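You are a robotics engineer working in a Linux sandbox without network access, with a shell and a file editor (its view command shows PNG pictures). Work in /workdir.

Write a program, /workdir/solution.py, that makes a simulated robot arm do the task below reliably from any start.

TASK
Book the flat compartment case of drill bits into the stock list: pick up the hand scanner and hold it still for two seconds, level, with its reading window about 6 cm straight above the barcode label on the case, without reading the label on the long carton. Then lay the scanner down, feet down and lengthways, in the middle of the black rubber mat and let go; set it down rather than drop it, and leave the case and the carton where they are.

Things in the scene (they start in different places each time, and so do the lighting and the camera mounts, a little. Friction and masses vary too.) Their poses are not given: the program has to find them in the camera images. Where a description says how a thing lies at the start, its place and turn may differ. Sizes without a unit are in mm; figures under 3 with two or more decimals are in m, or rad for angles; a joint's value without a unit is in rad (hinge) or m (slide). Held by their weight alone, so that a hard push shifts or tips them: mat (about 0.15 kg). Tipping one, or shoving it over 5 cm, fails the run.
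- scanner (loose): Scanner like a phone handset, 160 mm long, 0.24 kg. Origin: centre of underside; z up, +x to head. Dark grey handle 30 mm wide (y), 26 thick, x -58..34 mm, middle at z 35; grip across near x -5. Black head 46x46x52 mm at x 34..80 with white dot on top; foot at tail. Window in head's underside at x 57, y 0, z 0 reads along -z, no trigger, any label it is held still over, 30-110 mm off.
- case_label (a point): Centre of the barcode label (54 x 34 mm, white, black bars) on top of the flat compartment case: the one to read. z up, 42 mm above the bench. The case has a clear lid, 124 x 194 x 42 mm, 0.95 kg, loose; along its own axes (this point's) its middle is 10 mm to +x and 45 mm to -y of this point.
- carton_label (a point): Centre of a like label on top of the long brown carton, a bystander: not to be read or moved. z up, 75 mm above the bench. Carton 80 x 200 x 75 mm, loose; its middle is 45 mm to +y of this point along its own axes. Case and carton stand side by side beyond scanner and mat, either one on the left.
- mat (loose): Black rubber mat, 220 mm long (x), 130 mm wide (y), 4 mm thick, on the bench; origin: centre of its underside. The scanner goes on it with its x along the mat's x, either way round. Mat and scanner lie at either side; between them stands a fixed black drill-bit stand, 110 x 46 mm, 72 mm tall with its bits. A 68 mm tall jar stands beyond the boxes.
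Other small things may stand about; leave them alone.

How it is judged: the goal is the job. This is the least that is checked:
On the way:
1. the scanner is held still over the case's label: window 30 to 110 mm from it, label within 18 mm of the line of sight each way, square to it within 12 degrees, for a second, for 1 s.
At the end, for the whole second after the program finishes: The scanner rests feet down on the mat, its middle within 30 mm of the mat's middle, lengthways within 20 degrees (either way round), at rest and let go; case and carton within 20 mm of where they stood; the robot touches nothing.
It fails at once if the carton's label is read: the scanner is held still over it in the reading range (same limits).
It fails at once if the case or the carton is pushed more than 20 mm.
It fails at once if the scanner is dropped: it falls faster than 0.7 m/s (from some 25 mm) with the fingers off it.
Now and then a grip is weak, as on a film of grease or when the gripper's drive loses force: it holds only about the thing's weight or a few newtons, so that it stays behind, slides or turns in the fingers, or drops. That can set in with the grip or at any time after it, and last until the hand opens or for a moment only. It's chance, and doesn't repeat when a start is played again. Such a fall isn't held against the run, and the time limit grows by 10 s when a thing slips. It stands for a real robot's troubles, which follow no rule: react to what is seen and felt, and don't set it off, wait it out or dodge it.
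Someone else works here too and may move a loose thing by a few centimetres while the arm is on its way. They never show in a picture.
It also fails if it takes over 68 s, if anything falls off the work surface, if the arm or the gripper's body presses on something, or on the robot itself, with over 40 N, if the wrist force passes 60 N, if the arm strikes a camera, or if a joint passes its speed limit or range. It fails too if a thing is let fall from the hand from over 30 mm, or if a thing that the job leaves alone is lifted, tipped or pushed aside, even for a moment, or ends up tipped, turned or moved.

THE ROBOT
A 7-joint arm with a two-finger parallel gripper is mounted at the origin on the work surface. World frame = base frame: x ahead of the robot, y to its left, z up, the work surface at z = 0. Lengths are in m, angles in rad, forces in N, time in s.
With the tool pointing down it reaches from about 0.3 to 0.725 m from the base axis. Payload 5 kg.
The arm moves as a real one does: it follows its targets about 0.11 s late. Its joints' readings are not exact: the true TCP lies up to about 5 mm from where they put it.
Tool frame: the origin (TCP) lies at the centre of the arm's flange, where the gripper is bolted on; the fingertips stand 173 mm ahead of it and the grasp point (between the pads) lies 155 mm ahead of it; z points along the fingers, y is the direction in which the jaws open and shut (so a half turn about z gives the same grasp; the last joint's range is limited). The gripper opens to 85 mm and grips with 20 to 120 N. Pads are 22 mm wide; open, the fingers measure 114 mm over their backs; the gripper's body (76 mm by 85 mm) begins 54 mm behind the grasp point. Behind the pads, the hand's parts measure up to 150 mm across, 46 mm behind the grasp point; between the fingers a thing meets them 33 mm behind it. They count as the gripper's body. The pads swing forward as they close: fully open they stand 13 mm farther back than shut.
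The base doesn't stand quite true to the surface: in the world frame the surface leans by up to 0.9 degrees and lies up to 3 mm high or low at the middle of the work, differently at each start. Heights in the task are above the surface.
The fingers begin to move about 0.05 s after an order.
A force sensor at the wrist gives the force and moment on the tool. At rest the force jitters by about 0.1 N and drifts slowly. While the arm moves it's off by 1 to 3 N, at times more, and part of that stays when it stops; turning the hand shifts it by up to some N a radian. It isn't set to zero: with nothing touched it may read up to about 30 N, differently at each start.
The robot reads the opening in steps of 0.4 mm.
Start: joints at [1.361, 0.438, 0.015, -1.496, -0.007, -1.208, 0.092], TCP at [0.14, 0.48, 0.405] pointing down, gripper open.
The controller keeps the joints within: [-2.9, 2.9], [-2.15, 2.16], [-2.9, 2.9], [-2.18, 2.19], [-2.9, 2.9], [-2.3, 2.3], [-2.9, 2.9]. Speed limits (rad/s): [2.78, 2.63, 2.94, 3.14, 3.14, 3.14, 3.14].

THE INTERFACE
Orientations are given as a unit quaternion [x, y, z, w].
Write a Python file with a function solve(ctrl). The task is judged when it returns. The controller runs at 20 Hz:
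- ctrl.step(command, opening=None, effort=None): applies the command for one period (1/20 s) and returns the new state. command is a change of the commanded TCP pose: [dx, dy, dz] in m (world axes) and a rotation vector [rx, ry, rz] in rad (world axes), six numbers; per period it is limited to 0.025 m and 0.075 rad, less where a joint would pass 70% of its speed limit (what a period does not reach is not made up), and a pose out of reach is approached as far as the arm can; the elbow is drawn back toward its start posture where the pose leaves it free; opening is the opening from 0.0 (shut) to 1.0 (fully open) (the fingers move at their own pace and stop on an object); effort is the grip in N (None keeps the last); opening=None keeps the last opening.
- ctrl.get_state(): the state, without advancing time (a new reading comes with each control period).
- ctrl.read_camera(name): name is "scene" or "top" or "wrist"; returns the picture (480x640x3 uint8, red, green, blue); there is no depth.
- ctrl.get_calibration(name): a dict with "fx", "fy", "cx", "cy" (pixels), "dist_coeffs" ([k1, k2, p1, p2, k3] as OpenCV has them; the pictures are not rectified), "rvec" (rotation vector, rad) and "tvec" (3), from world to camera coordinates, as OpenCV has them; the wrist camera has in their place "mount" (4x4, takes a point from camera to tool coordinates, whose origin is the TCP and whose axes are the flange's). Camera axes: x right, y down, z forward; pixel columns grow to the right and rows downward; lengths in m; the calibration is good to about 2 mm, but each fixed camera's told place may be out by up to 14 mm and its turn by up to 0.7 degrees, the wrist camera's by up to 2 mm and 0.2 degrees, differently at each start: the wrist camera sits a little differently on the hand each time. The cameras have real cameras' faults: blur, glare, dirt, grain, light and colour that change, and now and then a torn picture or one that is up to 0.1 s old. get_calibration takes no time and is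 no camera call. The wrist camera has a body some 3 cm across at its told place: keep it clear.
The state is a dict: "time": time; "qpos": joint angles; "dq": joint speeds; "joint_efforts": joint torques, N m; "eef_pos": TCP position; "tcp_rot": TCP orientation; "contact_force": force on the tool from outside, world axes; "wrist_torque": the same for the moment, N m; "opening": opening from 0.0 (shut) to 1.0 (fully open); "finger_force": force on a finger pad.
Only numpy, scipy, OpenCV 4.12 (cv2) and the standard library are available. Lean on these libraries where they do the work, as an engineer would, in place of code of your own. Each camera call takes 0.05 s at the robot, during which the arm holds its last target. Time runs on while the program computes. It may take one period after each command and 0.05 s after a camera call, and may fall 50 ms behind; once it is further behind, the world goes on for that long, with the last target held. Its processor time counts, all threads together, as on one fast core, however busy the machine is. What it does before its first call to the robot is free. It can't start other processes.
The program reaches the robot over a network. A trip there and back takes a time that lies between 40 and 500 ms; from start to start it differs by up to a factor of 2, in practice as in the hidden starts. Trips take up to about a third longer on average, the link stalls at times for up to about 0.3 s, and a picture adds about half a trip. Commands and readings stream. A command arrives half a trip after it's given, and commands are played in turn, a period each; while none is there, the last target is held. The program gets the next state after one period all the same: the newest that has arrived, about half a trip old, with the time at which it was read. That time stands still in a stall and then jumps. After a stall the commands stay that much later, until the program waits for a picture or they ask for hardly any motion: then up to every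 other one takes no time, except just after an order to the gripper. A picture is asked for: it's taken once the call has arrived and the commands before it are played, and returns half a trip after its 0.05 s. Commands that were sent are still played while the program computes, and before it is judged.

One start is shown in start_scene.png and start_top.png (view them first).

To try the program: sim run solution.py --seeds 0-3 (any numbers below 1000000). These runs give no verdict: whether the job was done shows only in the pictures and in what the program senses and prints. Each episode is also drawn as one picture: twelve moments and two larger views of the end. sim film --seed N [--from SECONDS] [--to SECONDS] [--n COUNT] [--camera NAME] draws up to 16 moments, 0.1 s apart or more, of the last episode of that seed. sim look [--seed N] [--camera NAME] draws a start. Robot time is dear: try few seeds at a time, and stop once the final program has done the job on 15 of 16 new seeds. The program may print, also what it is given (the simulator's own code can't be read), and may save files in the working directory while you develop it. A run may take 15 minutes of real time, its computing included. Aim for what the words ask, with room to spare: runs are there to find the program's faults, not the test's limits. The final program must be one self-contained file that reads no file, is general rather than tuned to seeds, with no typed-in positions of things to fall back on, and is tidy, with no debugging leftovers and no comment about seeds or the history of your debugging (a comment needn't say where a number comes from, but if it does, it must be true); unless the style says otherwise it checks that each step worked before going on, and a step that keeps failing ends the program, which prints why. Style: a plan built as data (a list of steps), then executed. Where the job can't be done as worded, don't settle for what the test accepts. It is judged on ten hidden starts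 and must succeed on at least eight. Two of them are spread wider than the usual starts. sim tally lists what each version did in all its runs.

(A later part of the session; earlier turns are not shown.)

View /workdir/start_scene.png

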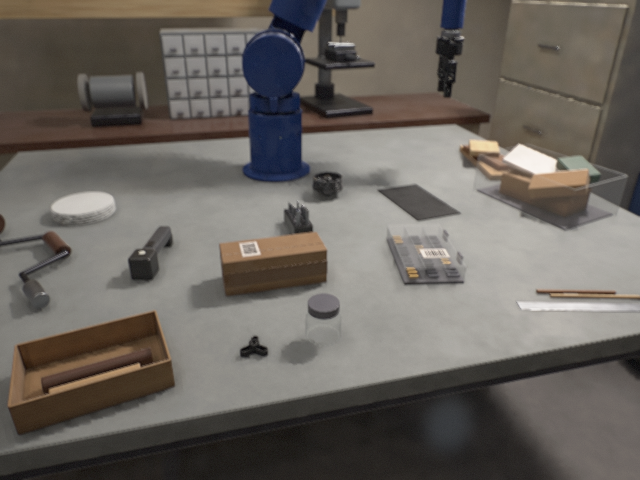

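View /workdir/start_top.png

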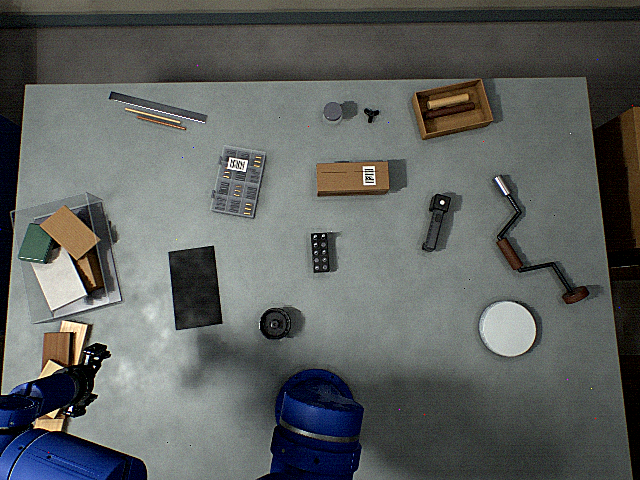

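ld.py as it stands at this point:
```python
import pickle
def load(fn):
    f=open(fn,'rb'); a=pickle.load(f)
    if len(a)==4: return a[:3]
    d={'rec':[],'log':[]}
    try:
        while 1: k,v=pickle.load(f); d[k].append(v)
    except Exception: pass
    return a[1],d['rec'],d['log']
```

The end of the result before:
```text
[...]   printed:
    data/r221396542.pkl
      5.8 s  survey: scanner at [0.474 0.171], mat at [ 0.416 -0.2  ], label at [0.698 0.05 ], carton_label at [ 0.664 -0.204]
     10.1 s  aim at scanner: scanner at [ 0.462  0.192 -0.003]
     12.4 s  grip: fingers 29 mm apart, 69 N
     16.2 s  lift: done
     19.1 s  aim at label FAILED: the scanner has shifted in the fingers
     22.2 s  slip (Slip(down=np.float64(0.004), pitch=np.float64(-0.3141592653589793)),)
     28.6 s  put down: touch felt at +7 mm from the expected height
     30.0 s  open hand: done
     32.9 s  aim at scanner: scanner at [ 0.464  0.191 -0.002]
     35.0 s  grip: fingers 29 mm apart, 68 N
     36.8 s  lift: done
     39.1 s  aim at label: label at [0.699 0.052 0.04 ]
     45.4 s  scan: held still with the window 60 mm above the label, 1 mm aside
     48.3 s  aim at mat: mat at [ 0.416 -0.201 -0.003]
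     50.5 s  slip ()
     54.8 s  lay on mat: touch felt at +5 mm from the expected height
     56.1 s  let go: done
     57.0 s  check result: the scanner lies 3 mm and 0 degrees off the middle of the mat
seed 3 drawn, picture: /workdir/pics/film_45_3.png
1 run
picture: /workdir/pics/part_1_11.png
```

```bash
cd /workdir; cat solution.py; awk 'length>120' solution.py; python3 -m pyflakes solution.py 2>&1 | head
```

```text
"""Scan the label on the drill-bit case with the hand scanner, then lay the scanner on the mat.

Everything is found with the wrist camera. The job is the list PLAN at the end of this file.
"""
from collections import Counter, namedtuple

import cv2
import numpy as np
from scipy.ndimage import gaussian_filter1d, map_coordinates
from scipy.optimize import least_squares
from scipy.spatial.transform import Rotation

cv2.setNumThreads(1)

# The things (m). Points on the scanner are in its own frame.
DOT = np.array([0.057, 0.0, 0.052])
DOT_DIAMETER = 0.012
WINDOW = np.array([0.057, 0.0, 0.0])
GRIP = np.array([-0.005, 0.0, 0.035])
HANDLE_WIDTH, HANDLE_TOP = 0.030, 0.048
LABEL_SIZE, BARS_SIZE = (0.054, 0.034), (0.041, 0.023)
CASE_HEIGHT, CARTON_HEIGHT = 0.042, 0.075
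MAT_SIZE, MAT_HEIGHT = (0.220, 0.130), 0.004

Pose = namedtuple("Pose", "pos yaw score", defaults=[0.0])


def wrap(angle, period=2 * np.pi):
    return (angle + period / 2) % period - period / 2


def turn(yaw):
    return Rotation.from_euler("z", yaw).as_matrix()


def placed(pose, points):
    return points @ turn(pose.yaw).T + pose.pos


def best(poses):
    return max(poses, key=lambda pose: pose.score, default=None)


def apart(a, b):
    """Horizontal distance between two points."""
    return float(np.linalg.norm(a[:2] - b[:2]))


# ---------------------------------------------------------------- seeing

class View:
    """An undistorted wrist picture and the pose it was taken from."""

    def __init__(self, picture, calibration, state):
        c = calibration
        self.K = np.array([[c["fx"], 0, c["cx"]], [0, c["fy"], c["cy"]], [0, 0, 1]])
        self.rgb = cv2.undistort(picture, self.K, np.asarray(c["dist_coeffs"], float))
        self.grey = self.rgb.min(axis=2).astype(np.float32)    # brown and brass come out dark
        self.light = 255 * (self.grey / 255) ** 2.2            # gamma undone: blur then leaves edges in place
        self.tcp = np.array(state["eef_pos"])
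        self.tool = Rotation.from_quat(state["tcp_rot"]).as_matrix()
        mount = np.asarray(c["mount"])
        self.eye = self.tcp + self.tool @ mount[:3, 3]
        self.to_pixels = self.K @ (self.tool @ mount[:3, :3]).T

    def project(self, points):
        p = (points - self.eye) @ self.to_pixels.T
        return p[..., :2] / p[..., 2:]

    def sample(self, points, image=None):
        """Picture values at world points, NaN outside the picture."""
        uv = self.project(points)
        image = self.grey if image is None else image
        return map_coordinates(image, [uv[..., 1], uv[..., 0]], np.float32, order=1, cval=np.nan)

    def at_height(self, point, z):
        """Where the line of sight through a point is at height z."""
        return self.eye + (point - self.eye) * (z - self.eye[2]) / (point[2] - self.eye[2])

    def blobs(self, z, size, bright, tolerance, gaps=0.0):
        """Patches of about a given length and width on the plane z, over a range of thresholds.

        Bright lines narrower than `gaps` are wiped out first.
        """
        pixel = (self.eye[2] - z) / self.K[0, 0]
        grey = cv2.GaussianBlur(self.grey, (0, 0), 0.8)
        if gaps:
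            brush = cv2.getStructuringElement(cv2.MORPH_ELLIPSE, (int(gaps / pixel) | 1,) * 2)
            grey = cv2.morphologyEx(grey, cv2.MORPH_OPEN, brush)
        plane = np.column_stack([self.to_pixels[:, :2], self.to_pixels @ ([0, 0, z] - self.eye)])
        to_plane = np.linalg.inv(plane)
        least_area = 0.2 * size[0] * size[1] / pixel ** 2
        found = []
        for level in np.arange(20, 250, 8):
            mask = (grey > level if bright else grey < level).astype(np.uint8)
            for outline in cv2.findContours(mask, cv2.RETR_LIST, cv2.CHAIN_APPROX_SIMPLE)[0]:
                if len(outline) < 4 or cv2.contourArea(outline) < least_area:
                    continue
                outline = cv2.perspectiveTransform(outline.astype(np.float32), to_plane) * 1000
                centre, (length, width), degrees = cv2.minAreaRect(outline)
                if length < width:
                    length, width, degrees = width, length, degrees + 90
                misfit = np.abs(np.array([length, width]) / 1000 / size - 1).max()
                if misfit < tolerance and cv2.contourArea(outline) > 0.6 * length * width:
                    found.append(Pose(np.r_[np.array(centre) / 1000, z], np.radians(degrees), -misfit))
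        distinct = []
        for blob in sorted(found, key=lambda b: -b.score):
            if all(apart(blob.pos, other.pos) > size[1] / 4 for other in distinct):
                distinct.append(blob)
        return distinct


def grid(xs, ys, z=0.0):
    return np.stack(np.meshgrid(xs, ys, [z], indexing="ij"), axis=-1)[:, :, 0]


def rectangle(size, count=24):
    """Points along the four sides of a rectangle, and their outward normals."""
    points, normals = [], []
    for quarter in range(4):
        axes = turn(quarter * np.pi / 2)
        along = np.linspace(-0.44, 0.44, count) * size[1 - quarter % 2]
        points.append(grid([size[quarter % 2] / 2], along)[0] @ axes.T)
        normals.append(np.tile(axes[:, 0], (count, 1)))
    return np.vstack(points), np.vstack(normals)


def border(pose, size, margin):
    """World points on a line that runs round a rectangle, a margin outside it."""
    return placed(pose, rectangle(np.add(size, 2 * margin))[0])


def fit_rectangle(view, guess, size, bright):
    """Fit position, height and turn of a level rectangle to its edges. Score: share of edge seen."""
    points, normals = rectangle(size)
    x = np.r_[guess.pos, guess.yaw]
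    pixel = (view.eye[2] - x[2]) / view.K[0, 0]
    for reach in (max(0.05 * size[0], 3 * pixel), 2.5 * pixel):
        offsets = np.arange(-reach, reach, pixel / 4)
        rays = points[:, None] + normals[:, None] * offsets[:, None]
        rays = rays @ turn(x[3]).T + x[:3]
        slope = gaussian_filter1d(view.sample(rays, view.light), 3, axis=1, order=1, mode="nearest") * 4
        slope = np.nan_to_num(-slope if bright else slope)
        seen = slope.max(axis=1) > 1
        if seen.mean() < 0.4:
            return Pose(x[:3], x[3], 0.0)
        edge = rays[np.arange(len(rays)), slope.argmax(axis=1)][seen]

        def misses(x):
            on_plane = view.eye + (edge - view.eye) * (x[2] - view.eye[2]) / (edge[:, 2:] - view.eye[2])
            return (((on_plane - x[:3]) @ turn(x[3]) - points[seen]) * normals[seen]).sum(axis=1) / pixel

        x = least_squares(misses, x, loss="cauchy", f_scale=0.5, x_scale=[1, 1, 1, 20], max_nfev=15).x
    return Pose(x[:3], x[3], (np.abs(misses(x)) < 1.0).sum() / len(points))


def warmth(view, points):
    """Ratio of red to blue at world points."""
    return np.nanmedian(view.sample(points, view.rgb[..., 0]) / (view.sample(points, view.rgb[..., 2]) + 1))


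def find_mat(view):
    """A dark rectangle of the mat's size; part of it may be hidden."""
    cell, cells = 0.005, int(420 * view.eye[2]) + 40
    middle = view.at_height(view.eye + np.linalg.solve(view.to_pixels, [320, 200, 1]), MAT_HEIGHT)
    shade = cv2.GaussianBlur(np.log(view.grey + 20), (0, 0), 0.5 * cell * view.K[0, 0] / view.eye[2])
    half_x, half_y = (round(side / 2 / cell) for side in MAT_SIZE)
    guesses = []
    for yaw in np.radians(np.arange(0, 180, 5)):
        axes = turn(yaw)[:, :2] * cell
        corner = middle - axes @ [cells / 2, cells / 2]
        flat = cv2.warpPerspective(shade, view.to_pixels @ np.column_stack([axes, corner - view.eye]),
                                   (cells, cells), flags=cv2.INTER_LINEAR | cv2.WARP_INVERSE_MAP,
                                   borderMode=cv2.BORDER_REPLICATE)
        along, across = (np.clip(g, -0.15, 0.15) for g in np.gradient(flat)[::-1])
        ends, sides = cv2.blur(along, (1, 2 * half_y + 1)), cv2.blur(across, (2 * half_x + 1, 1))
        match = (np.roll(ends, -half_x, 1) - np.roll(ends, half_x, 1)
                 + np.roll(sides, -half_y, 0) - np.roll(sides, half_y, 0))
        _, score, _, at = cv2.minMaxLoc(match)
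        guesses.append(Pose(corner + axes @ at, yaw, score))
    found = []
    for guess in sorted(guesses, key=lambda g: -g.score)[:3]:
        mat = fit_rectangle(view, guess, MAT_SIZE, False)
        if mat.score < 0.68 or abs(mat.pos[2] - MAT_HEIGHT) > 0.025:
            continue
        inner, outer = (border(mat, MAT_SIZE, margin) for margin in (-0.012, 0.012))
        darker = np.nanmedian(view.sample(inner) / (view.sample(outer) + 1)) < 0.8
        if darker and warmth(view, inner) < 1.3 * warmth(view, outer):
            found.append(mat)
    return best(found)


def find_labels(view):
    """The labels in view (bars in a plain white margin) as (case's, carton's), told apart by the colour around."""
    case, carton = [], []
    blobs = [blob for z in (CASE_HEIGHT, CARTON_HEIGHT) for blob in view.blobs(z, BARS_SIZE, False, 0.2, gaps=0.0035)]
    for blob in blobs + view.blobs(CASE_HEIGHT, LABEL_SIZE, True, 0.15):
        label = fit_rectangle(view, blob, LABEL_SIZE, True)
        if label.score < 0.68:
            continue
        bars = view.sample(placed(label, grid(np.linspace(-0.018, 0.018, 60), np.linspace(-0.007, 0.007, 5))))
        code = bars.mean(axis=1)
        if np.diff(code > code.mean()).sum() < 8 or not code.std() > max(6, 2.5 * bars.std(axis=1).mean()):
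            continue
        paper, around = (border(label, LABEL_SIZE, step) for step in (-0.0025, 0.007))
        margin = view.sample(paper)
        plain = np.nanpercentile(np.abs(np.diff(margin)), 85) < 0.2 * code.std()
        if not (plain and np.nanmedian(margin) > code.mean() + 0.5 * code.std() and warmth(view, paper) < 1.45):
            continue
        brown = warmth(view, around) > 1.2 * warmth(view, paper)
        if abs(label.pos[2] - (CARTON_HEIGHT if brown else CASE_HEIGHT)) < 0.07 * view.eye[2]:
            (carton if brown else case).append(label)
    return best(case), best(carton)


def fit_dot(view, guess):
    """Centre of a white dot on a plain dark ground, its height taken from its size. Or None."""
    angles = np.linspace(0, 2 * np.pi, 32, endpoint=False)
    spokes = np.column_stack([np.cos(angles), np.sin(angles), 0 * angles])
    radii = np.linspace(0, 1.3 * DOT_DIAMETER, 66)
    centre = guess
    for _ in range(2):
        values = view.sample(centre + spokes[:, None] * radii[:, None], view.light)
        white, ground = np.median(values[:, :12]), np.median(values[:, 42:], axis=1, keepdims=True)
        contrast = white - np.median(ground)
        if not contrast > 12 or np.percentile(np.abs(values[:, 42:] - ground), 95) > 0.3 * contrast:
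            return None
        share = np.clip(((values - ground) / np.maximum(white - ground, 1) - 0.25) * 2, 0, 1)
        radius = np.trapezoid(share[:, :42], radii[:42], axis=1)
        terms = np.column_stack([spokes[:, :2], np.ones(len(angles))])
        circle = np.linalg.lstsq(terms, radius, rcond=None)[0]
        centre = centre + [circle[0], circle[1], 0]
    if np.std(radius - terms @ circle) > 0.1 * circle[2]:
        return None
    return view.eye + (centre - view.eye) * DOT_DIAMETER / (2 * circle[2])


def edge_strength(view, dot, yaws, start, end, z):
    """For each turn of the scanner about its dot, the sharpest step near a line in its frame."""
    start, end = np.array([*start, z]), np.array([*end, z])
    across = np.cross(end - start, [0, 0, 1]) / np.linalg.norm(end - start)
    patch = np.linspace(start, end, 12)[:, None] + across * np.arange(-0.004, 0.0045, 0.001)[:, None]
    values = view.sample(np.einsum("nij,abj->nabi", turn(yaws), patch - DOT) + dot)
    steps = np.nan_to_num(values[..., 2:] - values[..., :-2])
    return np.abs(np.median(steps, axis=1)).max(axis=1)


SCANNER_EDGES = [
    ((-0.072, 0.015), (-0.020, 0.015), 0.043), ((-0.072, -0.015), (-0.020, -0.015), 0.043),
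    ((-0.020, 0.015), (0.028, 0.015), 0.043), ((-0.020, -0.015), (0.028, -0.015), 0.043),
    ((0.038, 0.023), (0.076, 0.023), 0.050), ((0.038, -0.023), (0.076, -0.023), 0.050),
    ((0.080, -0.019), (0.080, 0.019), 0.050), ((-0.080, -0.011), (-0.080, 0.011), 0.045),
]


def find_scanner(view):
    """An upright scanner: a white dot, the edges of head and handle around it, and a smooth back.

    Its height is rough, as the dot blooms in bright light; the line of sight to the dot is exact.
    """
    found = []
    for blob in view.blobs(DOT[2], (DOT_DIAMETER, DOT_DIAMETER), True, 0.4):
        dot = fit_dot(view, blob.pos)
        if dot is None or abs(dot[2] - DOT[2]) > 0.2 * view.eye[2]:
            continue
        if view.eye[2] > 0.33:    # too far off for the dot's size to give its height
            dot = view.at_height(dot, DOT[2])
        yaws = np.radians(np.arange(0, 360, 2))
        scores = np.mean([np.log1p(edge_strength(view, dot, yaws, *edge)) for edge in SCANNER_EDGES], axis=0)
        yaws = yaws[scores.argmax()] + np.radians(np.arange(-6, 6.1, 0.25))
        handle = grid(np.linspace(-0.070, 0.025, 30), np.linspace(-0.020, 0.020, 61), 0.045) - DOT
        values = view.sample(np.einsum("nij,abj->nabi", turn(yaws), handle) + dot)
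        sharpness = np.square(np.nan_to_num(np.diff(values, axis=2)).mean(axis=1)).sum(axis=1)
        yaw = yaws[gaussian_filter1d(sharpness, 2).argmax()]
        pose = Pose(dot - turn(yaw) @ DOT, yaw)
        back = view.sample(placed(pose, grid(np.arange(-0.072, 0.004, 0.002), np.linspace(-0.008, 0.008, 5), 0.048)))
        contrast = view.sample(dot[None])[0] - np.median(view.sample(dot + rectangle((0.024, 0.024))[0]))
        roughness = np.percentile(np.abs(np.diff(back, axis=0)), 95) / max(contrast, 1)
        found.append(pose._replace(score=scores.max() - 2 * roughness))
    return best(f for f in found if f.score > 2.2 and f.pos[2] > -0.02)


def scanner_at_height(view, scanner, z):
    """The scanner seen in a view, slid along the line of sight to its dot until it stands at height z."""
    dot = view.at_height(placed(scanner, DOT), z + DOT[2])
    return scanner._replace(pos=dot - turn(scanner.yaw) @ DOT)


def triangulate(first, second):
    """The scanner from two sightings (view, pose), or None if they disagree, as when it was moved."""
    (eye_a, ray_a), (eye_b, ray_b) = ((view.eye, placed(pose, DOT) - view.eye) for view, pose in (first, second))
    a, b = np.linalg.lstsq(np.column_stack([ray_a, -ray_b]), eye_b - eye_a, rcond=None)[0]
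    dot = eye_b + b * ray_b
    if np.linalg.norm(eye_a + a * ray_a - dot) > 0.003 or not 0.95 < b < 1.15:
        return None
    return scanner_at_height(*second, dot[2] - DOT[2])


# ---------------------------------------------------------------- moving

PERIOD = 0.05
GRASP_DEPTH = 0.153    # from the TCP to the middle of the pads when they hold the handle
STROKE = 0.085
TOUCH_FORCE = 3.5
TIME_LIMIT, TIME_FOR_SLIP = 66.0, 10.0


class StepFailed(Exception):
    """A step's check did not come out right."""


class Slipped(Exception):
    """The scanner has moved in the fingers or left them."""
< truncated lines 314-482 >
...].mean(axis=0)
        return Slip(max(down, 0.0), pitch)


# ---------------------------------------------------------------- the job

UP = np.array([0.0, 0.0, 1.0])
GRIP_FORCE, FULL_FORCE = 70, 120
AJAR = 0.68                # opening that clears the handle and keeps off the scanner's neighbours
HOVER = 0.055              # above the grasp, where the fingertips just clear everything
SCAN_GAP, SCAN_TIME = 0.060, 2.0
CARRY_HEIGHT = 0.122       # of the scanner's underside: clears the carton, the stand and the jar
CARRY_SPEED = 0.3
TRAVEL_Z = CARRY_HEIGHT + GRIP[2] + GRASP_DEPTH
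TWIST_LIMIT = 2.78         # of the hand away from pointing outward, set by the last joint
REACH = (0.33, 0.70)

# Viewpoints, tried in turn until one serves.
SURVEY_VIEWS = [(0.42, 0.55), (0.42, -0.55), (0.48, 0.0), (0.52, 0.35), (0.52, -0.35),
                (0.36, 0.8), (0.36, -0.8)]                                        # radius, bearing
SCANNER_VIEWS = [(0, 0, 0), (-0.04, 0.06, 0.04), (-0.05, -0.07, 0.08), (-0.08, 0, 0.16)]    # shifts of the hand
LABEL_VIEWS = [(-0.065, 0.09, 0), (-0.065, 0.13, 0), (-0.065, -0.125, 0), (-0.03, 0.09, 0.05)]    # hand from label
MAT_VIEWS = [(-0.015, 0.105, 0), (-0.015, 0.13, 0.05), (-0.015, -0.15, 0.08)]                     # hand from mat


class Job:
    """What is known of the scene and of the grip."""

    def __init__(self, ctrl):
        self.arm = Arm(ctrl)
        self.scanner = self.mat = self.label = self.carton_label = None
        self.facing = 1        # +1: the scanner's head is on the camera's side of the hand; -1: its tail
        self.depth = GRASP_DEPTH    # of the handle's middle below the TCP, as gripped
        self.outline = None
        self.picked_from = None
        self.scanned = self.finished = False

    def note(self, text):
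        print(f"{self.arm.state['time']:5.1f} s  {text}")

    def hand_for(self, point, at, yaw):
        """TCP position that puts a point of the held scanner at a place, the hand turned by yaw."""
        return at + turn(yaw) @ ((GRIP - point) * [self.facing, self.facing, 1]) + self.depth * UP

    def viewpoint(self, thing, yaw, shift):
        """TCP position beside a thing; where the window would face the carton's label, out of its range."""
        pos = np.r_[thing.pos[:2], TRAVEL_Z] + turn(yaw) @ shift
        if self.carton_label and apart(pos, self.hand_for(WINDOW, self.carton_label.pos, yaw)) < 0.06:
            pos[2] = TRAVEL_Z + 0.09
        return pos

    def look_holding(self):
        """A picture, having checked in it that the scanner sits in the hand as it did."""
        for _ in range(2):
            view = self.arm.look()
            slip = self.outline.slip(view)
            if not slip and firm(self.arm.state):
                return view
        raise Slipped("the scanner has shifted in the fingers" if slip else "the grip has gone weak")


def firm(state):
    return state["finger_force"] > GRIP_FORCE / 4


def empty(state):
    return state["opening"] * STROKE < HANDLE_WIDTH - 0.006


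def watch_for_loss(state):
    if empty(state):
        raise Slipped("the scanner has left the fingers")


def twist(pos, yaw):
    return wrap(yaw - azimuth(pos))


def within_reach(pos):
    return np.r_[pos[:2] * min(1.0, REACH[1] / np.hypot(*pos[:2])), pos[2]]


def awkwardness(job, stops, yaw):
    """Cost of one turn of the hand at some TCP positions: the arm's limits first, then the turning."""
    radii = np.array([np.hypot(*pos[:2]) for pos in stops])
    twists = np.array([twist(pos, yaw) for pos in stops])
    beyond = 10 * np.abs(radii - radii.clip(*REACH)).sum() + (np.abs(twists) - TWIST_LIMIT).clip(0).sum()
    swing = abs(twists[0] - twist(job.arm.pos, job.arm.yaw))
    return 100 * beyond + swing + 1.05 * abs(twists[-1])


def survey(job):
    """Look down from high up, from one place after another, until the things are found."""
    arm = job.arm
    arm.move(np.r_[arm.pos[:2], max(arm.pos[2], TRAVEL_Z + 0.05)], arm.yaw)
    seen = {"scanner": [], "mat": [job.mat], "label": [job.label], "carton_label": [job.carton_label]}
    for count, (radius, bearing) in enumerate(SURVEY_VIEWS, 1):
        arm.go(turn(bearing) @ [radius, 0, 0.64], bearing, tilt=0.2)
        view = arm.look()
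        for name, pose in zip(seen, (find_scanner(view), find_mat(view), *find_labels(view))):
            seen[name].append(pose)
            setattr(job, name, best(filter(None, seen[name])))
        missing = [name for name in ("scanner", "mat", "label") if getattr(job, name) is None]
        if not missing and count >= (2 if job.carton_label else 3):
            return ", ".join(f"{name} at {getattr(job, name).pos[:2].round(3)}" for name in seen if getattr(job, name))
    raise StepFailed("not seen: " + ", ".join(missing))


def grasp_pose(job):
    return placed(job.scanner, GRIP) + GRASP_DEPTH * UP, job.scanner.yaw + (job.facing < 0) * np.pi


def sight_scanner(job, offset):
    """Look at the scanner with the hand offset from the grasp. Returns the view and the pose in it."""
    pos, yaw = grasp_pose(job)
    for shift in SCANNER_VIEWS:
        job.arm.go(within_reach(pos + turn(yaw) @ np.add(offset, shift)), yaw)
        view = job.arm.look()
        scanner = find_scanner(view)
        if scanner:
            job.scanner = scanner
            return view, scanner
    raise StepFailed("no upright scanner is in sight here")


def choose_facing(job, margin):
    """Head toward the camera if the last joint allows; a margin keeps a choice already made."""
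    turned = abs(twist(placed(job.scanner, GRIP), job.scanner.yaw))
    job.facing = 1 if turned < TWIST_LIMIT + margin * job.facing else -1


def aim_at_scanner(job):
    """Fix the scanner's place from two pictures, one from the side and one from close above."""
    for _ in range(3):
        choose_facing(job, margin=0.0)
        aside = sight_scanner(job, (-0.035 + 0.025 * job.facing, -0.08, 0.12))
        choose_facing(job, margin=0.04)
        above = sight_scanner(job, (0, 0, HOVER))
        scanner = triangulate(aside, above)
        if scanner:
            job.scanner = scanner
            return f"scanner at {scanner.pos.round(3)}"
    raise StepFailed("the pictures of the scanner do not agree")


def grip(job):
    arm = job.arm
    pos, yaw = grasp_pose(job)
    arm.hold(PERIOD, opening=AJAR)
    arm.move(pos + 0.8 * HOVER * UP, yaw, speed=0.15)
    arm.go(pos, yaw, speed=0.08)
    arm.hold(0.3, opening=0.0, effort=GRIP_FORCE)
    arm.wait_for(lambda states: len(states) > 2 and all(map(firm, states[-3:])), 1.5)
    view = arm.look()
    width = arm.state["opening"] * STROKE
    report = f"fingers {width * 1000:.0f} mm apart, {arm.state['finger_force']:.0f} N"
    if abs(width - HANDLE_WIDTH) > 0.004 or not firm(arm.state):
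        let_go(job)
        raise StepFailed("no proper hold: " + report)
    job.picked_from, job.outline = (pos, yaw), Outline(view, job.facing)
    job.depth = GRASP_DEPTH + view.tcp[2] - pos[2]
    arm.guard = watch_for_loss
    return report


def lift(job):
    pos, yaw = job.picked_from
    job.arm.go(pos + 0.015 * UP, yaw)
    job.look_holding()
    job.arm.move(np.r_[pos[:2], max(TRAVEL_Z, pos[2] + 0.03)], yaw, speed=0.2)


def sight_label(job, yaw):
    for shift in LABEL_VIEWS:
        job.arm.go(job.viewpoint(job.label, yaw, shift), yaw, speed=CARRY_SPEED)
        label, carton_label = find_labels(job.look_holding())
        job.carton_label = carton_label or job.carton_label
        if label and apart(label.pos, job.label.pos) < 0.08:
            return label
    raise StepFailed("the case's label is not in sight")


def aim_at_label(job):
    def cost(yaw):
        stops = [job.viewpoint(job.label, yaw, LABEL_VIEWS[0]), job.hand_for(WINDOW, job.label.pos, yaw)]
        return awkwardness(job, stops, yaw)

    job.label = sight_label(job, min(np.radians(np.arange(-180, 180, 5)), key=cost))
    return f"label at {job.label.pos.round(3)}"


def scan(job):
    """Hold the window over the label, then make sure that the label lay there all the while."""
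    arm, yaw = job.arm, job.arm.yaw
    arm.go(job.hand_for(WINDOW, job.label.pos + SCAN_GAP * UP, yaw), yaw, speed=0.15)
    still = arm.wait_for(lambda states: wander(states, SCAN_TIME + 0.2) < 0.004, 3 * SCAN_TIME)
    held_at = job.look_holding().tcp
    if not still:
        raise StepFailed("the hand does not keep still")
    job.label = sight_label(job, yaw)
    miss = held_at - job.hand_for(WINDOW, job.label.pos, yaw)
    off, gap = np.hypot(*miss[:2]), miss[2]
    report = f"held still with the window {gap * 1000:.0f} mm above the label, {off * 1000:.0f} mm aside"
    if off > 0.009 or abs(gap - SCAN_GAP) > 0.015:
        raise StepFailed(report)
    job.scanned = True
    return report


def yaw_at_mat(job):
    """The handier of the two turns of the hand that lay the scanner along the mat."""
    return min((job.mat.yaw, job.mat.yaw + np.pi),
               key=lambda yaw: awkwardness(job, [job.viewpoint(job.mat, yaw, MAT_VIEWS[0]), job.mat.pos], yaw))


def aim_at_mat(job):
    yaw = yaw_at_mat(job)
    for shift in MAT_VIEWS:
        job.arm.go(job.viewpoint(job.mat, yaw, shift), yaw, speed=CARRY_SPEED)
        mat = find_mat(job.look_holding())
        if mat:
            job.mat = mat._replace(yaw=yaw + wrap(mat.yaw - yaw, np.pi))
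            return f"mat at {mat.pos.round(3)}"
    raise StepFailed("the mat is not in sight")


def set_down(job, pos, yaw, slip=None):
    """Lower the scanner until it bears on what is under it, expected with the upright hand at `pos`.

    It goes down tail first, by a hair: it then gives way by turning between the pads, which softens
    the touch. If it has turned in the fingers, the hand leans so as to bring it level.
    """
    arm = job.arm
    tilt, clearance = (slip.pitch, 0.025 + slip.down) if slip else (0.04 * job.facing, 0.018)
    pos = pos - GRASP_DEPTH * (UP + pointing_down(yaw, tilt).apply(UP))
    arm.go(np.r_[pos[:2], np.clip(arm.pos[2], pos[2], pos[2] + clearance)], yaw, tilt, speed=0.2)
    touched = arm.lower(pos[2] - 0.008)
    height = (arm.state["eef_pos"][2] - pos[2]) * 1000
    return f"{'touch felt' if touched else 'no touch felt'} at {height:+.0f} mm from the expected height"


def lay_on_mat(job):
    pos, yaw = job.hand_for(np.zeros(3), job.mat.pos, job.mat.yaw), job.mat.yaw
    job.arm.move(np.r_[pos[:2], TRAVEL_Z], yaw, speed=CARRY_SPEED)
    job.arm.go(pos + 0.045 * UP, yaw, speed=0.2)
    job.look_holding()
    return set_down(job, pos, yaw)


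def let_go(job):
    arm = job.arm
    arm.guard = None
    arm.hold(0.3, opening=AJAR)
    if not arm.wait_for(lambda states: states[-1]["opening"] > AJAR - 0.05, 2.0):
        raise StepFailed("the fingers do not open")
    yaw = arm.yaw + (job.facing < 0) * np.pi
    under_hand = arm.pos + arm.rot.apply(GRASP_DEPTH * UP) - turn(yaw) @ GRIP
    job.scanner = Pose(np.r_[under_hand[:2], 0.0], yaw)
    arm.move(np.r_[arm.pos[:2], max(TRAVEL_Z + 0.03, arm.pos[2])], arm.yaw, arm.tilt, speed=0.3)
    arm.hold(PERIOD, opening=1.0)


def check_result(job):
    arm = job.arm
    pos, yaw = np.r_[job.scanner.pos[:2], arm.pos[2]], arm.yaw
    scanner = mat = None
    for shift in SCANNER_VIEWS:
        arm.go(pos + turn(yaw) @ shift, yaw)
        view = arm.look()
        mat, seen = mat or find_mat(view), find_scanner(view)
        scanner = scanner_at_height(view, seen, job.mat.pos[2]) if seen else scanner
        if scanner and mat:
            break
    else:
        raise StepFailed("scanner and mat are not both in sight")
    job.scanner, job.mat = scanner, mat
    off, skew = apart(scanner.pos, mat.pos), np.degrees(abs(wrap(scanner.yaw - mat.yaw, np.pi)))
    report = f"the scanner lies {off * 1000:.0f} mm and {skew:.0f} degrees off the middle of the mat"
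    if off > 0.015 or skew > 10:
        raise StepFailed(report)
    job.finished = True
    return report


def put_down_safely(job):
    """If the scanner is still in the hand, stand it on the nearest clear place: where it lay, or the mat."""
    arm = job.arm
    arm.guard = None
    arm.hold(PERIOD, opening=0.0, effort=FULL_FORCE)
    arm.settle()
    if empty(arm.state):
        return "the hand is empty"
    yaw = yaw_at_mat(job)
    places = [job.picked_from, (job.hand_for(np.zeros(3), job.mat.pos, yaw), yaw)]
    pos, yaw = min(places, key=lambda place: apart(place[0], arm.pos) + 0.1 * abs(wrap(place[1] - arm.yaw)))
    if apart(pos, arm.pos) > 0.02:
        arm.move(np.r_[arm.pos[:2], TRAVEL_Z + 0.02], arm.yaw, speed=0.15)
        arm.go(np.r_[pos[:2], TRAVEL_Z + 0.02], yaw, speed=CARRY_SPEED)
    slip = job.outline.slip(arm.look())
    if empty(arm.state):
        return "the scanner was lost on the way"
    return set_down(job, pos, yaw, slip)


# ---------------------------------------------------------------- the plan

# A step runs if `needed`. If it fails, the plan is taken up again at the step named in `retry_from`.
Step = namedtuple("Step", "name action retry_from needed", defaults=[lambda job: True])


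def unscanned(job):
    return not job.scanned


def scanned_and_at_mat(job):
    return job.scanned and apart(job.scanner.pos, job.mat.pos) < 0.03


PLAN = [
    Step("survey", survey, "survey"),
    Step("aim at scanner", aim_at_scanner, "survey"),
    Step("grip", grip, "aim at scanner"),
    Step("lift", lift, "lift"),
    Step("aim at label", aim_at_label, "aim at label", unscanned),
    Step("scan", scan, "scan", unscanned),
    Step("aim at mat", aim_at_mat, "aim at mat"),
    Step("lay on mat", lay_on_mat, "aim at mat"),
    Step("let go", let_go, "let go"),
    Step("check result", check_result, "aim at scanner"),
]
AFTER_SLIP = [
    Step("put down", put_down_safely, "put down"),
    Step("open hand", let_go, "open hand"),
    Step("check result", check_result, "aim at scanner", scanned_and_at_mat),
    *PLAN[1:],
]
TRIES = 3


def steps_from(name):
    steps = PLAN if any(step.name == name for step in PLAN) else AFTER_SLIP
    return steps[[step.name for step in steps].index(name):]


def solve(ctrl):
    job = Job(ctrl)
    failures = Counter()
    to_do = list(PLAN)
    while to_do and not job.finished:
        step = to_do.pop(0)
        if not step.needed(job):
            continue
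        try:
            job.note(f"{step.name}: {step.action(job) or 'done'}")
        except OutOfTime:
            job.note(f"giving up: the time ran out during '{step.name}'")
            return
        except (StepFailed, Slipped) as trouble:
            job.note(f"{step.name} FAILED: {trouble}")
            failures[step.name] += 1
            if failures[step.name] == TRIES:
                job.note(f"giving up: '{step.name}' failed {TRIES} times")
                return
            if isinstance(trouble, Slipped):
                job.arm.deadline = TIME_LIMIT + TIME_FOR_SLIP
                to_do = list(AFTER_SLIP)
            else:
                to_do = steps_from(step.retry_from)
```

```bash
cd /workdir; python3 - <<'E'
from ld import load
import glob,numpy as np
from scipy.spatial.transform import Rotation as R
o=[]
for f in glob.glob('data/r22*.pkl'):
    for im,s in load(f)[1]:
        p=s['eef_pos']
        if p[2]<.4:
            t=(R.from_quat(s['tcp_rot']).as_euler('ZYX')[0]-np.arctan2(p[1],p[0])+np.pi)%(2*np.pi)-np.pi
            o.append((s['qpos'][6]+t,np.hypot(*p[:2]),t,s['qpos'][6]))
o=np.array(o);print(np.percentile(o[:,0],[0,1,10,50,90,99,100]).round(3),np.abs(o[:,3]).max())
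print(np.percentile(o[np.abs(o[:,2])>2,0],[0,50,100]))
E
```

```text
[-0.104 -0.077  0.001  0.09   0.166  0.268  0.292] 2.77137503776738
[-0.10020036  0.0496751   0.25616604]
```

```bash
cd /workdir; python3 - <<'E'
def rep(s,a,b):
    assert a in s,a
    return s.replace(a,b)
s=open('part_job.py').read()
s=rep(s,"TWIST_LIMIT = 2.78         # of the hand away from pointing outward, set by the last joint\n","TWIST_MIDDLE = 0.09        # turn of the hand from pointing outward with the last joint about mid-range\nTWIST_LIMIT = 2.6          # either way from there; leaves room for the elbow's swing\n")
s=rep(s,"return wrap(yaw - azimuth(pos))","return wrap(yaw - azimuth(pos) - TWIST_MIDDLE)")
a=s.index("def within_reach"); b=s.index("def awkwardness")
s=s[:a]+'''def look_near(arm, pos, yaw, shift):
    """A picture with the hand shifted from a pose, as far as reach and the last joint allow."""
    place = pos + turn(yaw) @ shift
    place[:2] *= min(1.0, REACH[1] / np.hypot(*place[:2]))
    turned = twist(pos, yaw) + azimuth(pos) - azimuth(place)
    arm.go(place, yaw + np.clip(turned, -TWIST_LIMIT, TWIST_LIMIT) - turned)
    return arm.look()


'''+s[b:]
s=rep(s,'''        job.arm.go(within_reach(pos + turn(yaw) @ np.add(offset, shift)), yaw)
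        view = job.arm.look()
''','''        view = look_near(job.arm, pos, yaw, np.add(offset, shift))
''')
s=rep(s,'''        arm.go(pos + turn(yaw) @ shift, yaw)
        view = arm.look()
''','''        view = look_near(arm, pos, yaw, shift)
''')
s=rep(s,"        self.facing = 1        # +1","        self.facing = 1             # +1")
s=rep(s,"        self.outline = None\n        self.picked_from = None\n","        self.outline = self.picked_from = None\n")
open('part_job.py','w').write(s)
s=open('part_vision.py').read()
s=rep(s,"SCANNER_EDGES = [","# Straight edges of the scanner seen from above: start, end, height.\nSCANNER_EDGES = [")
s=rep(s,"the line of sight to the dot is exact.","the line of sight to the dot is unaffected.")
open('part_vision.py','w').write(s)
E
cat part_vision.py part_arm.py part_hand.py part_job.py > solution.py; sed -n 300,490p solution.py; sim run solution.py --seeds 100-107 | tee f1.txt
```

```text
# ---------------------------------------------------------------- moving

PERIOD = 0.05
GRASP_DEPTH = 0.153    # from the TCP to the middle of the pads when they hold the handle
STROKE = 0.085
TOUCH_FORCE = 3.5
TIME_LIMIT, TIME_FOR_SLIP = 66.0, 10.0


class StepFailed(Exception):
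    """A step's check did not come out right."""


class Slipped(Exception):
    """The scanner has moved in the fingers or left them."""


class OutOfTime(Exception):
    """The time allowed for the job is used up."""


def azimuth(pos):
    return np.arctan2(pos[1], pos[0])


def pointing_down(yaw, tilt=0.0):
    return Rotation.from_euler("ZYX", [yaw, -tilt, np.pi])


def wander(states, seconds):
    """How far the TCP has ranged over the last seconds; infinite if the readings don't go back so far."""
    since = np.searchsorted([s["time"] for s in states], states[-1]["time"] - seconds, side="right") - 1
    return np.linalg.norm(np.ptp([s["eef_pos"] for s in states[since:]], axis=0)) if since >= 0 else np.inf


class Arm:
    """Smooth moves about the base axis, which keep the last joint from winding up."""

    def __init__(self, ctrl):
        self.ctrl = ctrl
        self.calibration = ctrl.get_calibration("wrist")
        self.state = ctrl.get_state()
        self.guard = None    # called with each new state; may raise
        self.deadline = TIME_LIMIT
        self.take_pose_as_target()

    def take_pose_as_target(self):
        self.pos = np.array(self.state["eef_pos"])
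        self.rot = Rotation.from_quat(self.state["tcp_rot"])

    @property
    def yaw(self):
        return self.rot.as_euler("ZYX")[0]

    @property
    def tilt(self):
        return -self.rot.as_euler("ZYX")[1]

    def command(self, pos, rot, **gripper):
        self.state = self.ctrl.step(np.r_[pos - self.pos, (rot * self.rot.inv()).as_rotvec()], **gripper)
        self.pos, self.rot = pos, rot
        if self.state["time"] > self.deadline:
            raise OutOfTime
        if self.guard:
            self.guard(self.state)

    def hold(self, seconds, **gripper):
        states = []
        for _ in range(round(seconds / PERIOD)):
            self.command(self.pos, self.rot, **gripper)
            states.append(self.state)
            gripper = {}
        return states

    def move(self, pos, yaw, tilt=0.0, speed=0.42):
        def polar(pos, yaw, tilt):
            return np.array([np.hypot(*pos[:2]), azimuth(pos), pos[2], wrap(yaw - azimuth(pos)), tilt])

        start, end = polar(self.pos, self.yaw, self.tilt), polar(pos, yaw, tilt)
        d = end - start
        length = np.linalg.norm([d[0], d[1] * max(start[0], end[0]), d[2]])
        angle = max(np.hypot(d[1] + d[3], d[4]), abs(d[3]))
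        cruise = max(length / speed, angle / 1.4, 1e-3)
        ramp = np.clip(np.sqrt(2 * max(length, angle / 5)), 0.2, 0.8)
        steady = np.ones(int(np.ceil(max(cruise, ramp / 2) / PERIOD)))
        pace = np.convolve(steady, np.hanning(round(ramp / PERIOD) + 2)[1:-1])
        for share in np.cumsum(pace) / pace.sum():
            r, a, z, twist, lean = start + share * d
            self.command(np.array([r * np.cos(a), r * np.sin(a), z]), pointing_down(a + twist, lean))

    def wait_for(self, condition, seconds):
        """Hold until a condition on the readings so far is met. True if it was, in time."""
        states = []
        for _ in range(round(seconds / PERIOD)):
            states += self.hold(PERIOD)
            if condition(states):
                return True
        return False

    def arrived(self):
        twist = (Rotation.from_quat(self.state["tcp_rot"]) * self.rot.inv()).magnitude()
        return np.linalg.norm(self.state["eef_pos"] - self.pos) < 0.004 and twist < 0.025

    def settle(self):
        """Wait until the hand is at rest at its target. True if it came to that."""
        self.hold(0.15)
        return self.wait_for(lambda states: self.arrived() and wander(states, 0.13) < 0.0012, 2.0)

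    def go(self, pos, yaw, tilt=0.0, **pace):
        """Move, come to rest and check that the hand got there."""
        for _ in range(2):
            self.move(pos, yaw, tilt, **pace)
            if self.settle() or self.arrived():
                return
            self.take_pose_as_target()    # the controller has cut the move short
        raise StepFailed(f"the hand does not get to {np.round(pos, 3)}")

    def lower(self, floor):
        """Creep down to the height `floor`, or until something pushes back. True if it did."""
        speed, lead = 0.006, 0.0024    # the arm is stiff: its target may be only this far below its reading
        rest = np.mean([s["contact_force"][2] for s in self.hold(0.15)])
        for _ in range(int((self.pos[2] - floor) / speed / PERIOD * 2) + 40):
            z = self.state["eef_pos"][2]
            if self.state["contact_force"][2] - rest > TOUCH_FORCE:
                self.command(np.r_[self.pos[:2], z + 0.0005], self.rot)
                return True
            if z < floor + 0.001:
                break
            target = max(self.pos[2] - speed * PERIOD, z - lead, floor)
            self.command(np.r_[self.pos[:2], min(target, self.pos[2])], self.rot)
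        return False

    def look(self):
        picture = self.ctrl.read_camera("wrist")
        self.state = self.ctrl.get_state()
        return View(picture, self.calibration, self.state)


Slip = namedtuple("Slip", "down pitch")


class Outline:
    """The held scanner's edges as seen when it was gripped, to tell later whether it has shifted."""

    SHIFTS = np.stack(np.meshgrid(np.arange(-0.012, 0.0125, 0.001), np.arange(-0.003, 0.022, 0.003),
                                  np.radians(np.arange(-30, 31, 3))), axis=-1).reshape(-1, 3)    # along, down, pitch
    SLIGHT = np.all(np.abs(SHIFTS) < [0.0025, 0.0035, np.radians(3.5)], axis=1)

    def __init__(self, view, facing):
        field = self.directions(view)
        rows, columns = np.nonzero(cv2.Canny(cv2.GaussianBlur(view.grey, (0, 0), 1.2).astype(np.uint8), 8, 16))
        rays = np.column_stack([columns, rows, np.ones(len(rows))]) @ np.linalg.inv(view.to_pixels @ view.tool).T
        eye = view.tool.T @ (view.eye - view.tcp) - [0, 0, GRASP_DEPTH]
        points = eye + rays * (GRIP[2] - HANDLE_TOP - eye[2]) / rays[:, 2:]    # from the grasp point, tool axes
        x, y = points[:, 0] * facing + GRIP[0], np.abs(points[:, 1])
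        on_scanner = (np.abs(x) < 0.082) & (y < np.where(x > 0.034, 0.025, 0.016))
        clear_of_fingers = (points[:, 0] > 0.02) | ((y < 0.009) & (points[:, 0] > -0.03))
        chosen = np.flatnonzero(on_scanner & clear_of_fingers)
        chosen = chosen[np.argsort(-np.abs(field[rows[chosen], columns[chosen]]))[:1000:4]]
        self.points, self.edges = points[chosen], field[rows[chosen], columns[chosen]]

    @staticmethod
    def directions(view):
        """Edge directions as complex numbers of length up to 1, the same whichever side is brighter."""
        smooth = cv2.GaussianBlur(view.grey, (0, 0), 1.2)
        slope = cv2.Sobel(smooth, -1, 1, 0, scale=1 / 8) + 1j * cv2.Sobel(smooth, -1, 0, 1, scale=1 / 8)
        return slope ** 2 / (np.abs(slope) ** 2 + 4)

    def slip(self, view):
        """How far the scanner has slid down and turned between the pads; None if it has not."""
        field, match = self.directions(view), []
        x, y, z = self.points.T
        for shifts in np.array_split(self.SHIFTS, 30):
            along, down, pitch = shifts.T[..., None]
            moved = np.stack(np.broadcast_arrays(x * np.cos(pitch) - z * np.sin(pitch) + along, y,
                                                 x * np.sin(pitch) + z * np.cos(pitch) + down + GRASP_DEPTH), axis=-1)
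            columns, rows = np.rint(view.project(moved @ view.tool.T + view.tcp)).astype(int).transpose(2, 0, 1)
            match.append((field[rows.clip(0, 479), columns.clip(0, 639)] * self.edges.conj()).real.sum(axis=1))
        match = np.concatenate(match) / np.square(np.abs(self.edges)).sum()
        if match[self.SLIGHT].max() > max(0.9 * match.max(), 0.25):
            return None
        if match.max() < 0.4:
            return Slip(0.04, 0.0)    # beyond recognition: allow for it hanging low
        _, down, pitch = self.SHIFTS[match > 0.96 * match.max()].mean(axis=0)
        return Slip(max(down, 0.0), pitch)


# ---------------------------------------------------------------- the job

UP = np.array([0.0, 0.0, 1.0])
GRIP_FORCE, FULL_FORCE = 70, 120
seed 100: ran (37.08 s, 1.67 s of it while the program computed)
  peaks (forces smoothed over 0.04 s; joint_speed as a share of its limit): {'wrist_N': 14.78, 'joint_speed': 0.38}
  printed:
      5.9 s  survey: scanner at [ 0.497 -0.342], mat at [0.387 0.257], label at [0.634 0.103], carton_label at [ 0.668 -0.249]
     10.3 s  aim at scanner: scanner at [ 0.498 -0.343  0.   ]
     12.4 s  grip: fingers 29 mm apart, 69 N
     14.2 s  lift: done
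     17.9 s  aim at label: label at [0.635 0.105 0.038]
     24.6 s  scan: held still with the window 61 mm above the label, 0 mm aside
     27.1 s  aim at mat: mat at [0.388 0.257 0.002]
     33.4 s  lay on mat: touch felt at +5 mm from the expected height
     34.8 s  let go: done
     35.6 s  check result: the scanner lies 2 mm and 0 degrees off the middle of the mat
seed 101: ran (39.35 s, 1.86 s of it while the program computed)
  peaks (forces smoothed over 0.04 s; joint_speed as a share of its limit): {'wrist_N': 32.66, 'joint_speed': 0.38}
  printed:
      6.1 s  survey: scanner at [0.31  0.322], mat at [ 0.44  -0.316], label at [ 0.505 -0.08 ], carton_label at [0.666 0.195]
     12.7 s  aim at scanner: scanner at [ 0.309  0.327 -0.007]
     14.8 s  grip: fingers 29 mm apart, 69 N
     16.8 s  lift: done
     20.3 s  aim at label: label at [ 0.504 -0.076  0.046]
     25.7 s  scan: held still with the window 60 mm above the label, 1 mm aside
     29.1 s  aim at mat: mat at [ 0.442 -0.316  0.001]
     35.7 s  lay on mat: touch felt at +3 mm from the expected height
     37.1 s  let go: done
     37.9 s  check result: the scanner lies 2 mm and 0 degrees off the middle of the mat
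seed 102: ran (37.64 s, 1.98 s of it while the program computed)
  peaks (forces smoothed over 0.04 s; joint_speed as a share of its limit): {'wrist_N': 41.15, 'joint_speed': 0.31}; upsets: ['scanner was moved 26 mm at 10.1 s']
  printed:
      8.3 s  survey: scanner at [ 0.374 -0.227], mat at [0.525 0.195], label at [ 0.634 -0.056], carton_label at [0.743 0.218]
     13.0 s  aim at scanner: scanner at [ 0.35  -0.217 -0.006]
     15.2 s  grip: fingers 29 mm apart, 69 N
     17.2 s  lift: done
     19.8 s  aim at label: label at [ 0.635 -0.056  0.035]
     25.3 s  scan: held still with the window 60 mm above the label, 1 mm aside
     27.7 s  aim at mat: mat at [ 0.525  0.196 -0.   ]
     33.9 s  lay on mat: touch felt at +3 mm from the expected height
     35.3 s  let go: done
     36.2 s  check result: the scanner lies 3 mm and 0 degrees off the middle of the mat
seed 103: ran (35.39 s, 1.66 s of it while the program computed)
  peaks (forces smoothed over 0.04 s; joint_speed as a share of its limit): {'wrist_N': 12.48, 'joint_speed': 0.29}; upsets: ['scanner was moved 18 mm at 8.4 s']
  printed:
      6.5 s  survey: scanner at [0.367 0.29 ], mat at [ 0.407 -0.317], label at [0.512 0.295], carton_label at [ 0.623 -0.203]
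     10.8 s  aim at scanner: scanner at [ 0.367  0.273 -0.002]
     13.0 s  grip: fingers 29 mm apart, 69 N
     14.8 s  lift: done
     15.9 s  aim at label: label at [0.512 0.297 0.037]
     22.0 s  scan: held still with the window 61 mm above the label, 1 mm aside
     25.7 s  aim at mat: mat at [ 0.408 -0.318 -0.003]
     31.8 s  lay on mat: touch felt at +6 mm from the expected height
     33.2 s  let go: done
     33.9 s  check result: the scanner lies 4 mm and 1 degrees off the middle of the mat
seed 104: ran (34.55 s, 1.38 s of it while the program computed)
  peaks (forces smoothed over 0.04 s; joint_speed as a share of its limit): {'wrist_N': 14.54, 'joint_speed': 0.4}
  printed:
      5.7 s  survey: scanner at [ 0.503 -0.169], mat at [0.342 0.319], label at [0.565 0.134], carton_label at [ 0.655 -0.223]
     10.7 s  aim at scanner: scanner at [ 0.507 -0.168  0.   ]
     12.9 s  grip: fingers 29 mm apart, 69 N
     14.7 s  lift: done
     16.8 s  aim at label: label at [0.566 0.138 0.039]
     22.3 s  scan: held still with the window 61 mm above the label, 0 mm aside
     25.2 s  aim at mat: mat at [0.342 0.322 0.004]
     30.9 s  lay on mat: touch felt at +7 mm from the expected height
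     32.3 s  let go: done
     33.1 s  check result: the scanner lies 1 mm and 0 degrees off the middle of the mat
seed 105: ran (49.7 s, 2.62 s of it while the program computed)
  peaks (forces smoothed over 0.04 s; joint_speed as a share of its limit): {'wrist_N': 20.85, 'joint_speed': 0.39}; upsets: ['scanner was moved 29 mm at 7.5 s']
  printed:
      5.8 s  survey: scanner at [ 0.448 -0.175], mat at [0.503 0.148], label at [ 0.659 -0.262], carton_label at [0.707 0.227]
     12.8 s  aim at scanner FAILED: no upright scanner is in sight here
     19.2 s  survey: scanner at [ 0.47  -0.156], mat at [0.503 0.148], label at [ 0.659 -0.262], carton_label at [0.707 0.227]
     23.2 s  aim at scanner: scanner at [ 0.473 -0.157  0.005]
     25.4 s  grip: fingers 29 mm apart, 69 N
     27.2 s  lift: done
     29.5 s  aim at label: label at [ 0.663 -0.259  0.043]
     35.8 s  scan: held still with the window 60 mm above the label, 2 mm aside
     39.4 s  aim at mat: mat at [0.503 0.148 0.004]
     45.8 s  lay on mat: touch felt at +6 mm from the expected height
     47.3 s  let go: done
     48.2 s  check result: the scanner lies 4 mm and 0 degrees off the middle of the mat
seed 106: ran (36.6 s, 1.75 s of it while the program computed)
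  peaks (forces smoothed over 0.04 s; joint_speed as a share of its limit): {'wrist_N': 11.35, 'joint_speed': 0.29}
  printed:
      6.5 s  survey: scanner at [0.397 0.33 ], mat at [ 0.385 -0.178], label at [ 0.647 -0.302], carton_label at [0.676 0.119]
     11.8 s  aim at scanner: scanner at [0.399 0.33  0.006]
     14.3 s  grip: fingers 29 mm apart, 70 N
     16.1 s  lift: done
     19.8 s  aim at label: label at [ 0.646 -0.303  0.039]
     25.4 s  scan: held still with the window 62 mm above the label, 0 mm aside
     27.6 s  aim at mat: mat at [ 0.384 -0.179 -0.001]
     32.7 s  lay on mat: touch felt at +10 mm from the expected height
     34.2 s  let go: done
     35.1 s  check result: the scanner lies 3 mm and 0 degrees off the middle of the mat
seed 107: ran (36.13 s, 1.57 s of it while the program computed)
  peaks (forces smoothed over 0.04 s; joint_speed as a share of its limit): {'wrist_N': 21.92, 'joint_speed': 0.3}
  printed:
      6.1 s  survey: scanner at [ 0.427 -0.343], mat at [0.421 0.324], label at [0.551 0.106], carton_label at [ 0.59  -0.231]
      9.9 s  aim at scanner: scanner at [ 0.427 -0.343  0.002]
     12.1 s  grip: fingers 29 mm apart, 70 N
     13.8 s  lift: done
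     16.9 s  aim at label: label at [0.549 0.109 0.037]
     23.1 s  scan: held still with the window 60 mm above the label, 0 mm aside
     25.6 s  aim at mat: mat at [ 0.422  0.323 -0.001]
     32.4 s  lay on mat: touch felt at +5 mm from the expected height
     33.8 s  let go: done
     34.7 s  check result: the scanner lies 2 mm and 0 degrees off the middle of the mat
seed 100 drawn, picture: /workdir/pics/film_53_100.png
seed 101 drawn, picture: /workdir/pics/film_53_101.png
seed 102 drawn, picture: /workdir/pics/film_53_102.png
seed 103 drawn, picture: /workdir/pics/film_53_103.png
seed 104 drawn, picture: /workdir/pics/film_53_104.png
seed 105 drawn, picture: /workdir/pics/film_53_105.png
seed 106 drawn, picture: /workdir/pics/film_53_106.png
seed 107 drawn, picture: /workdir/pics/film_53_107.png
8 run
```

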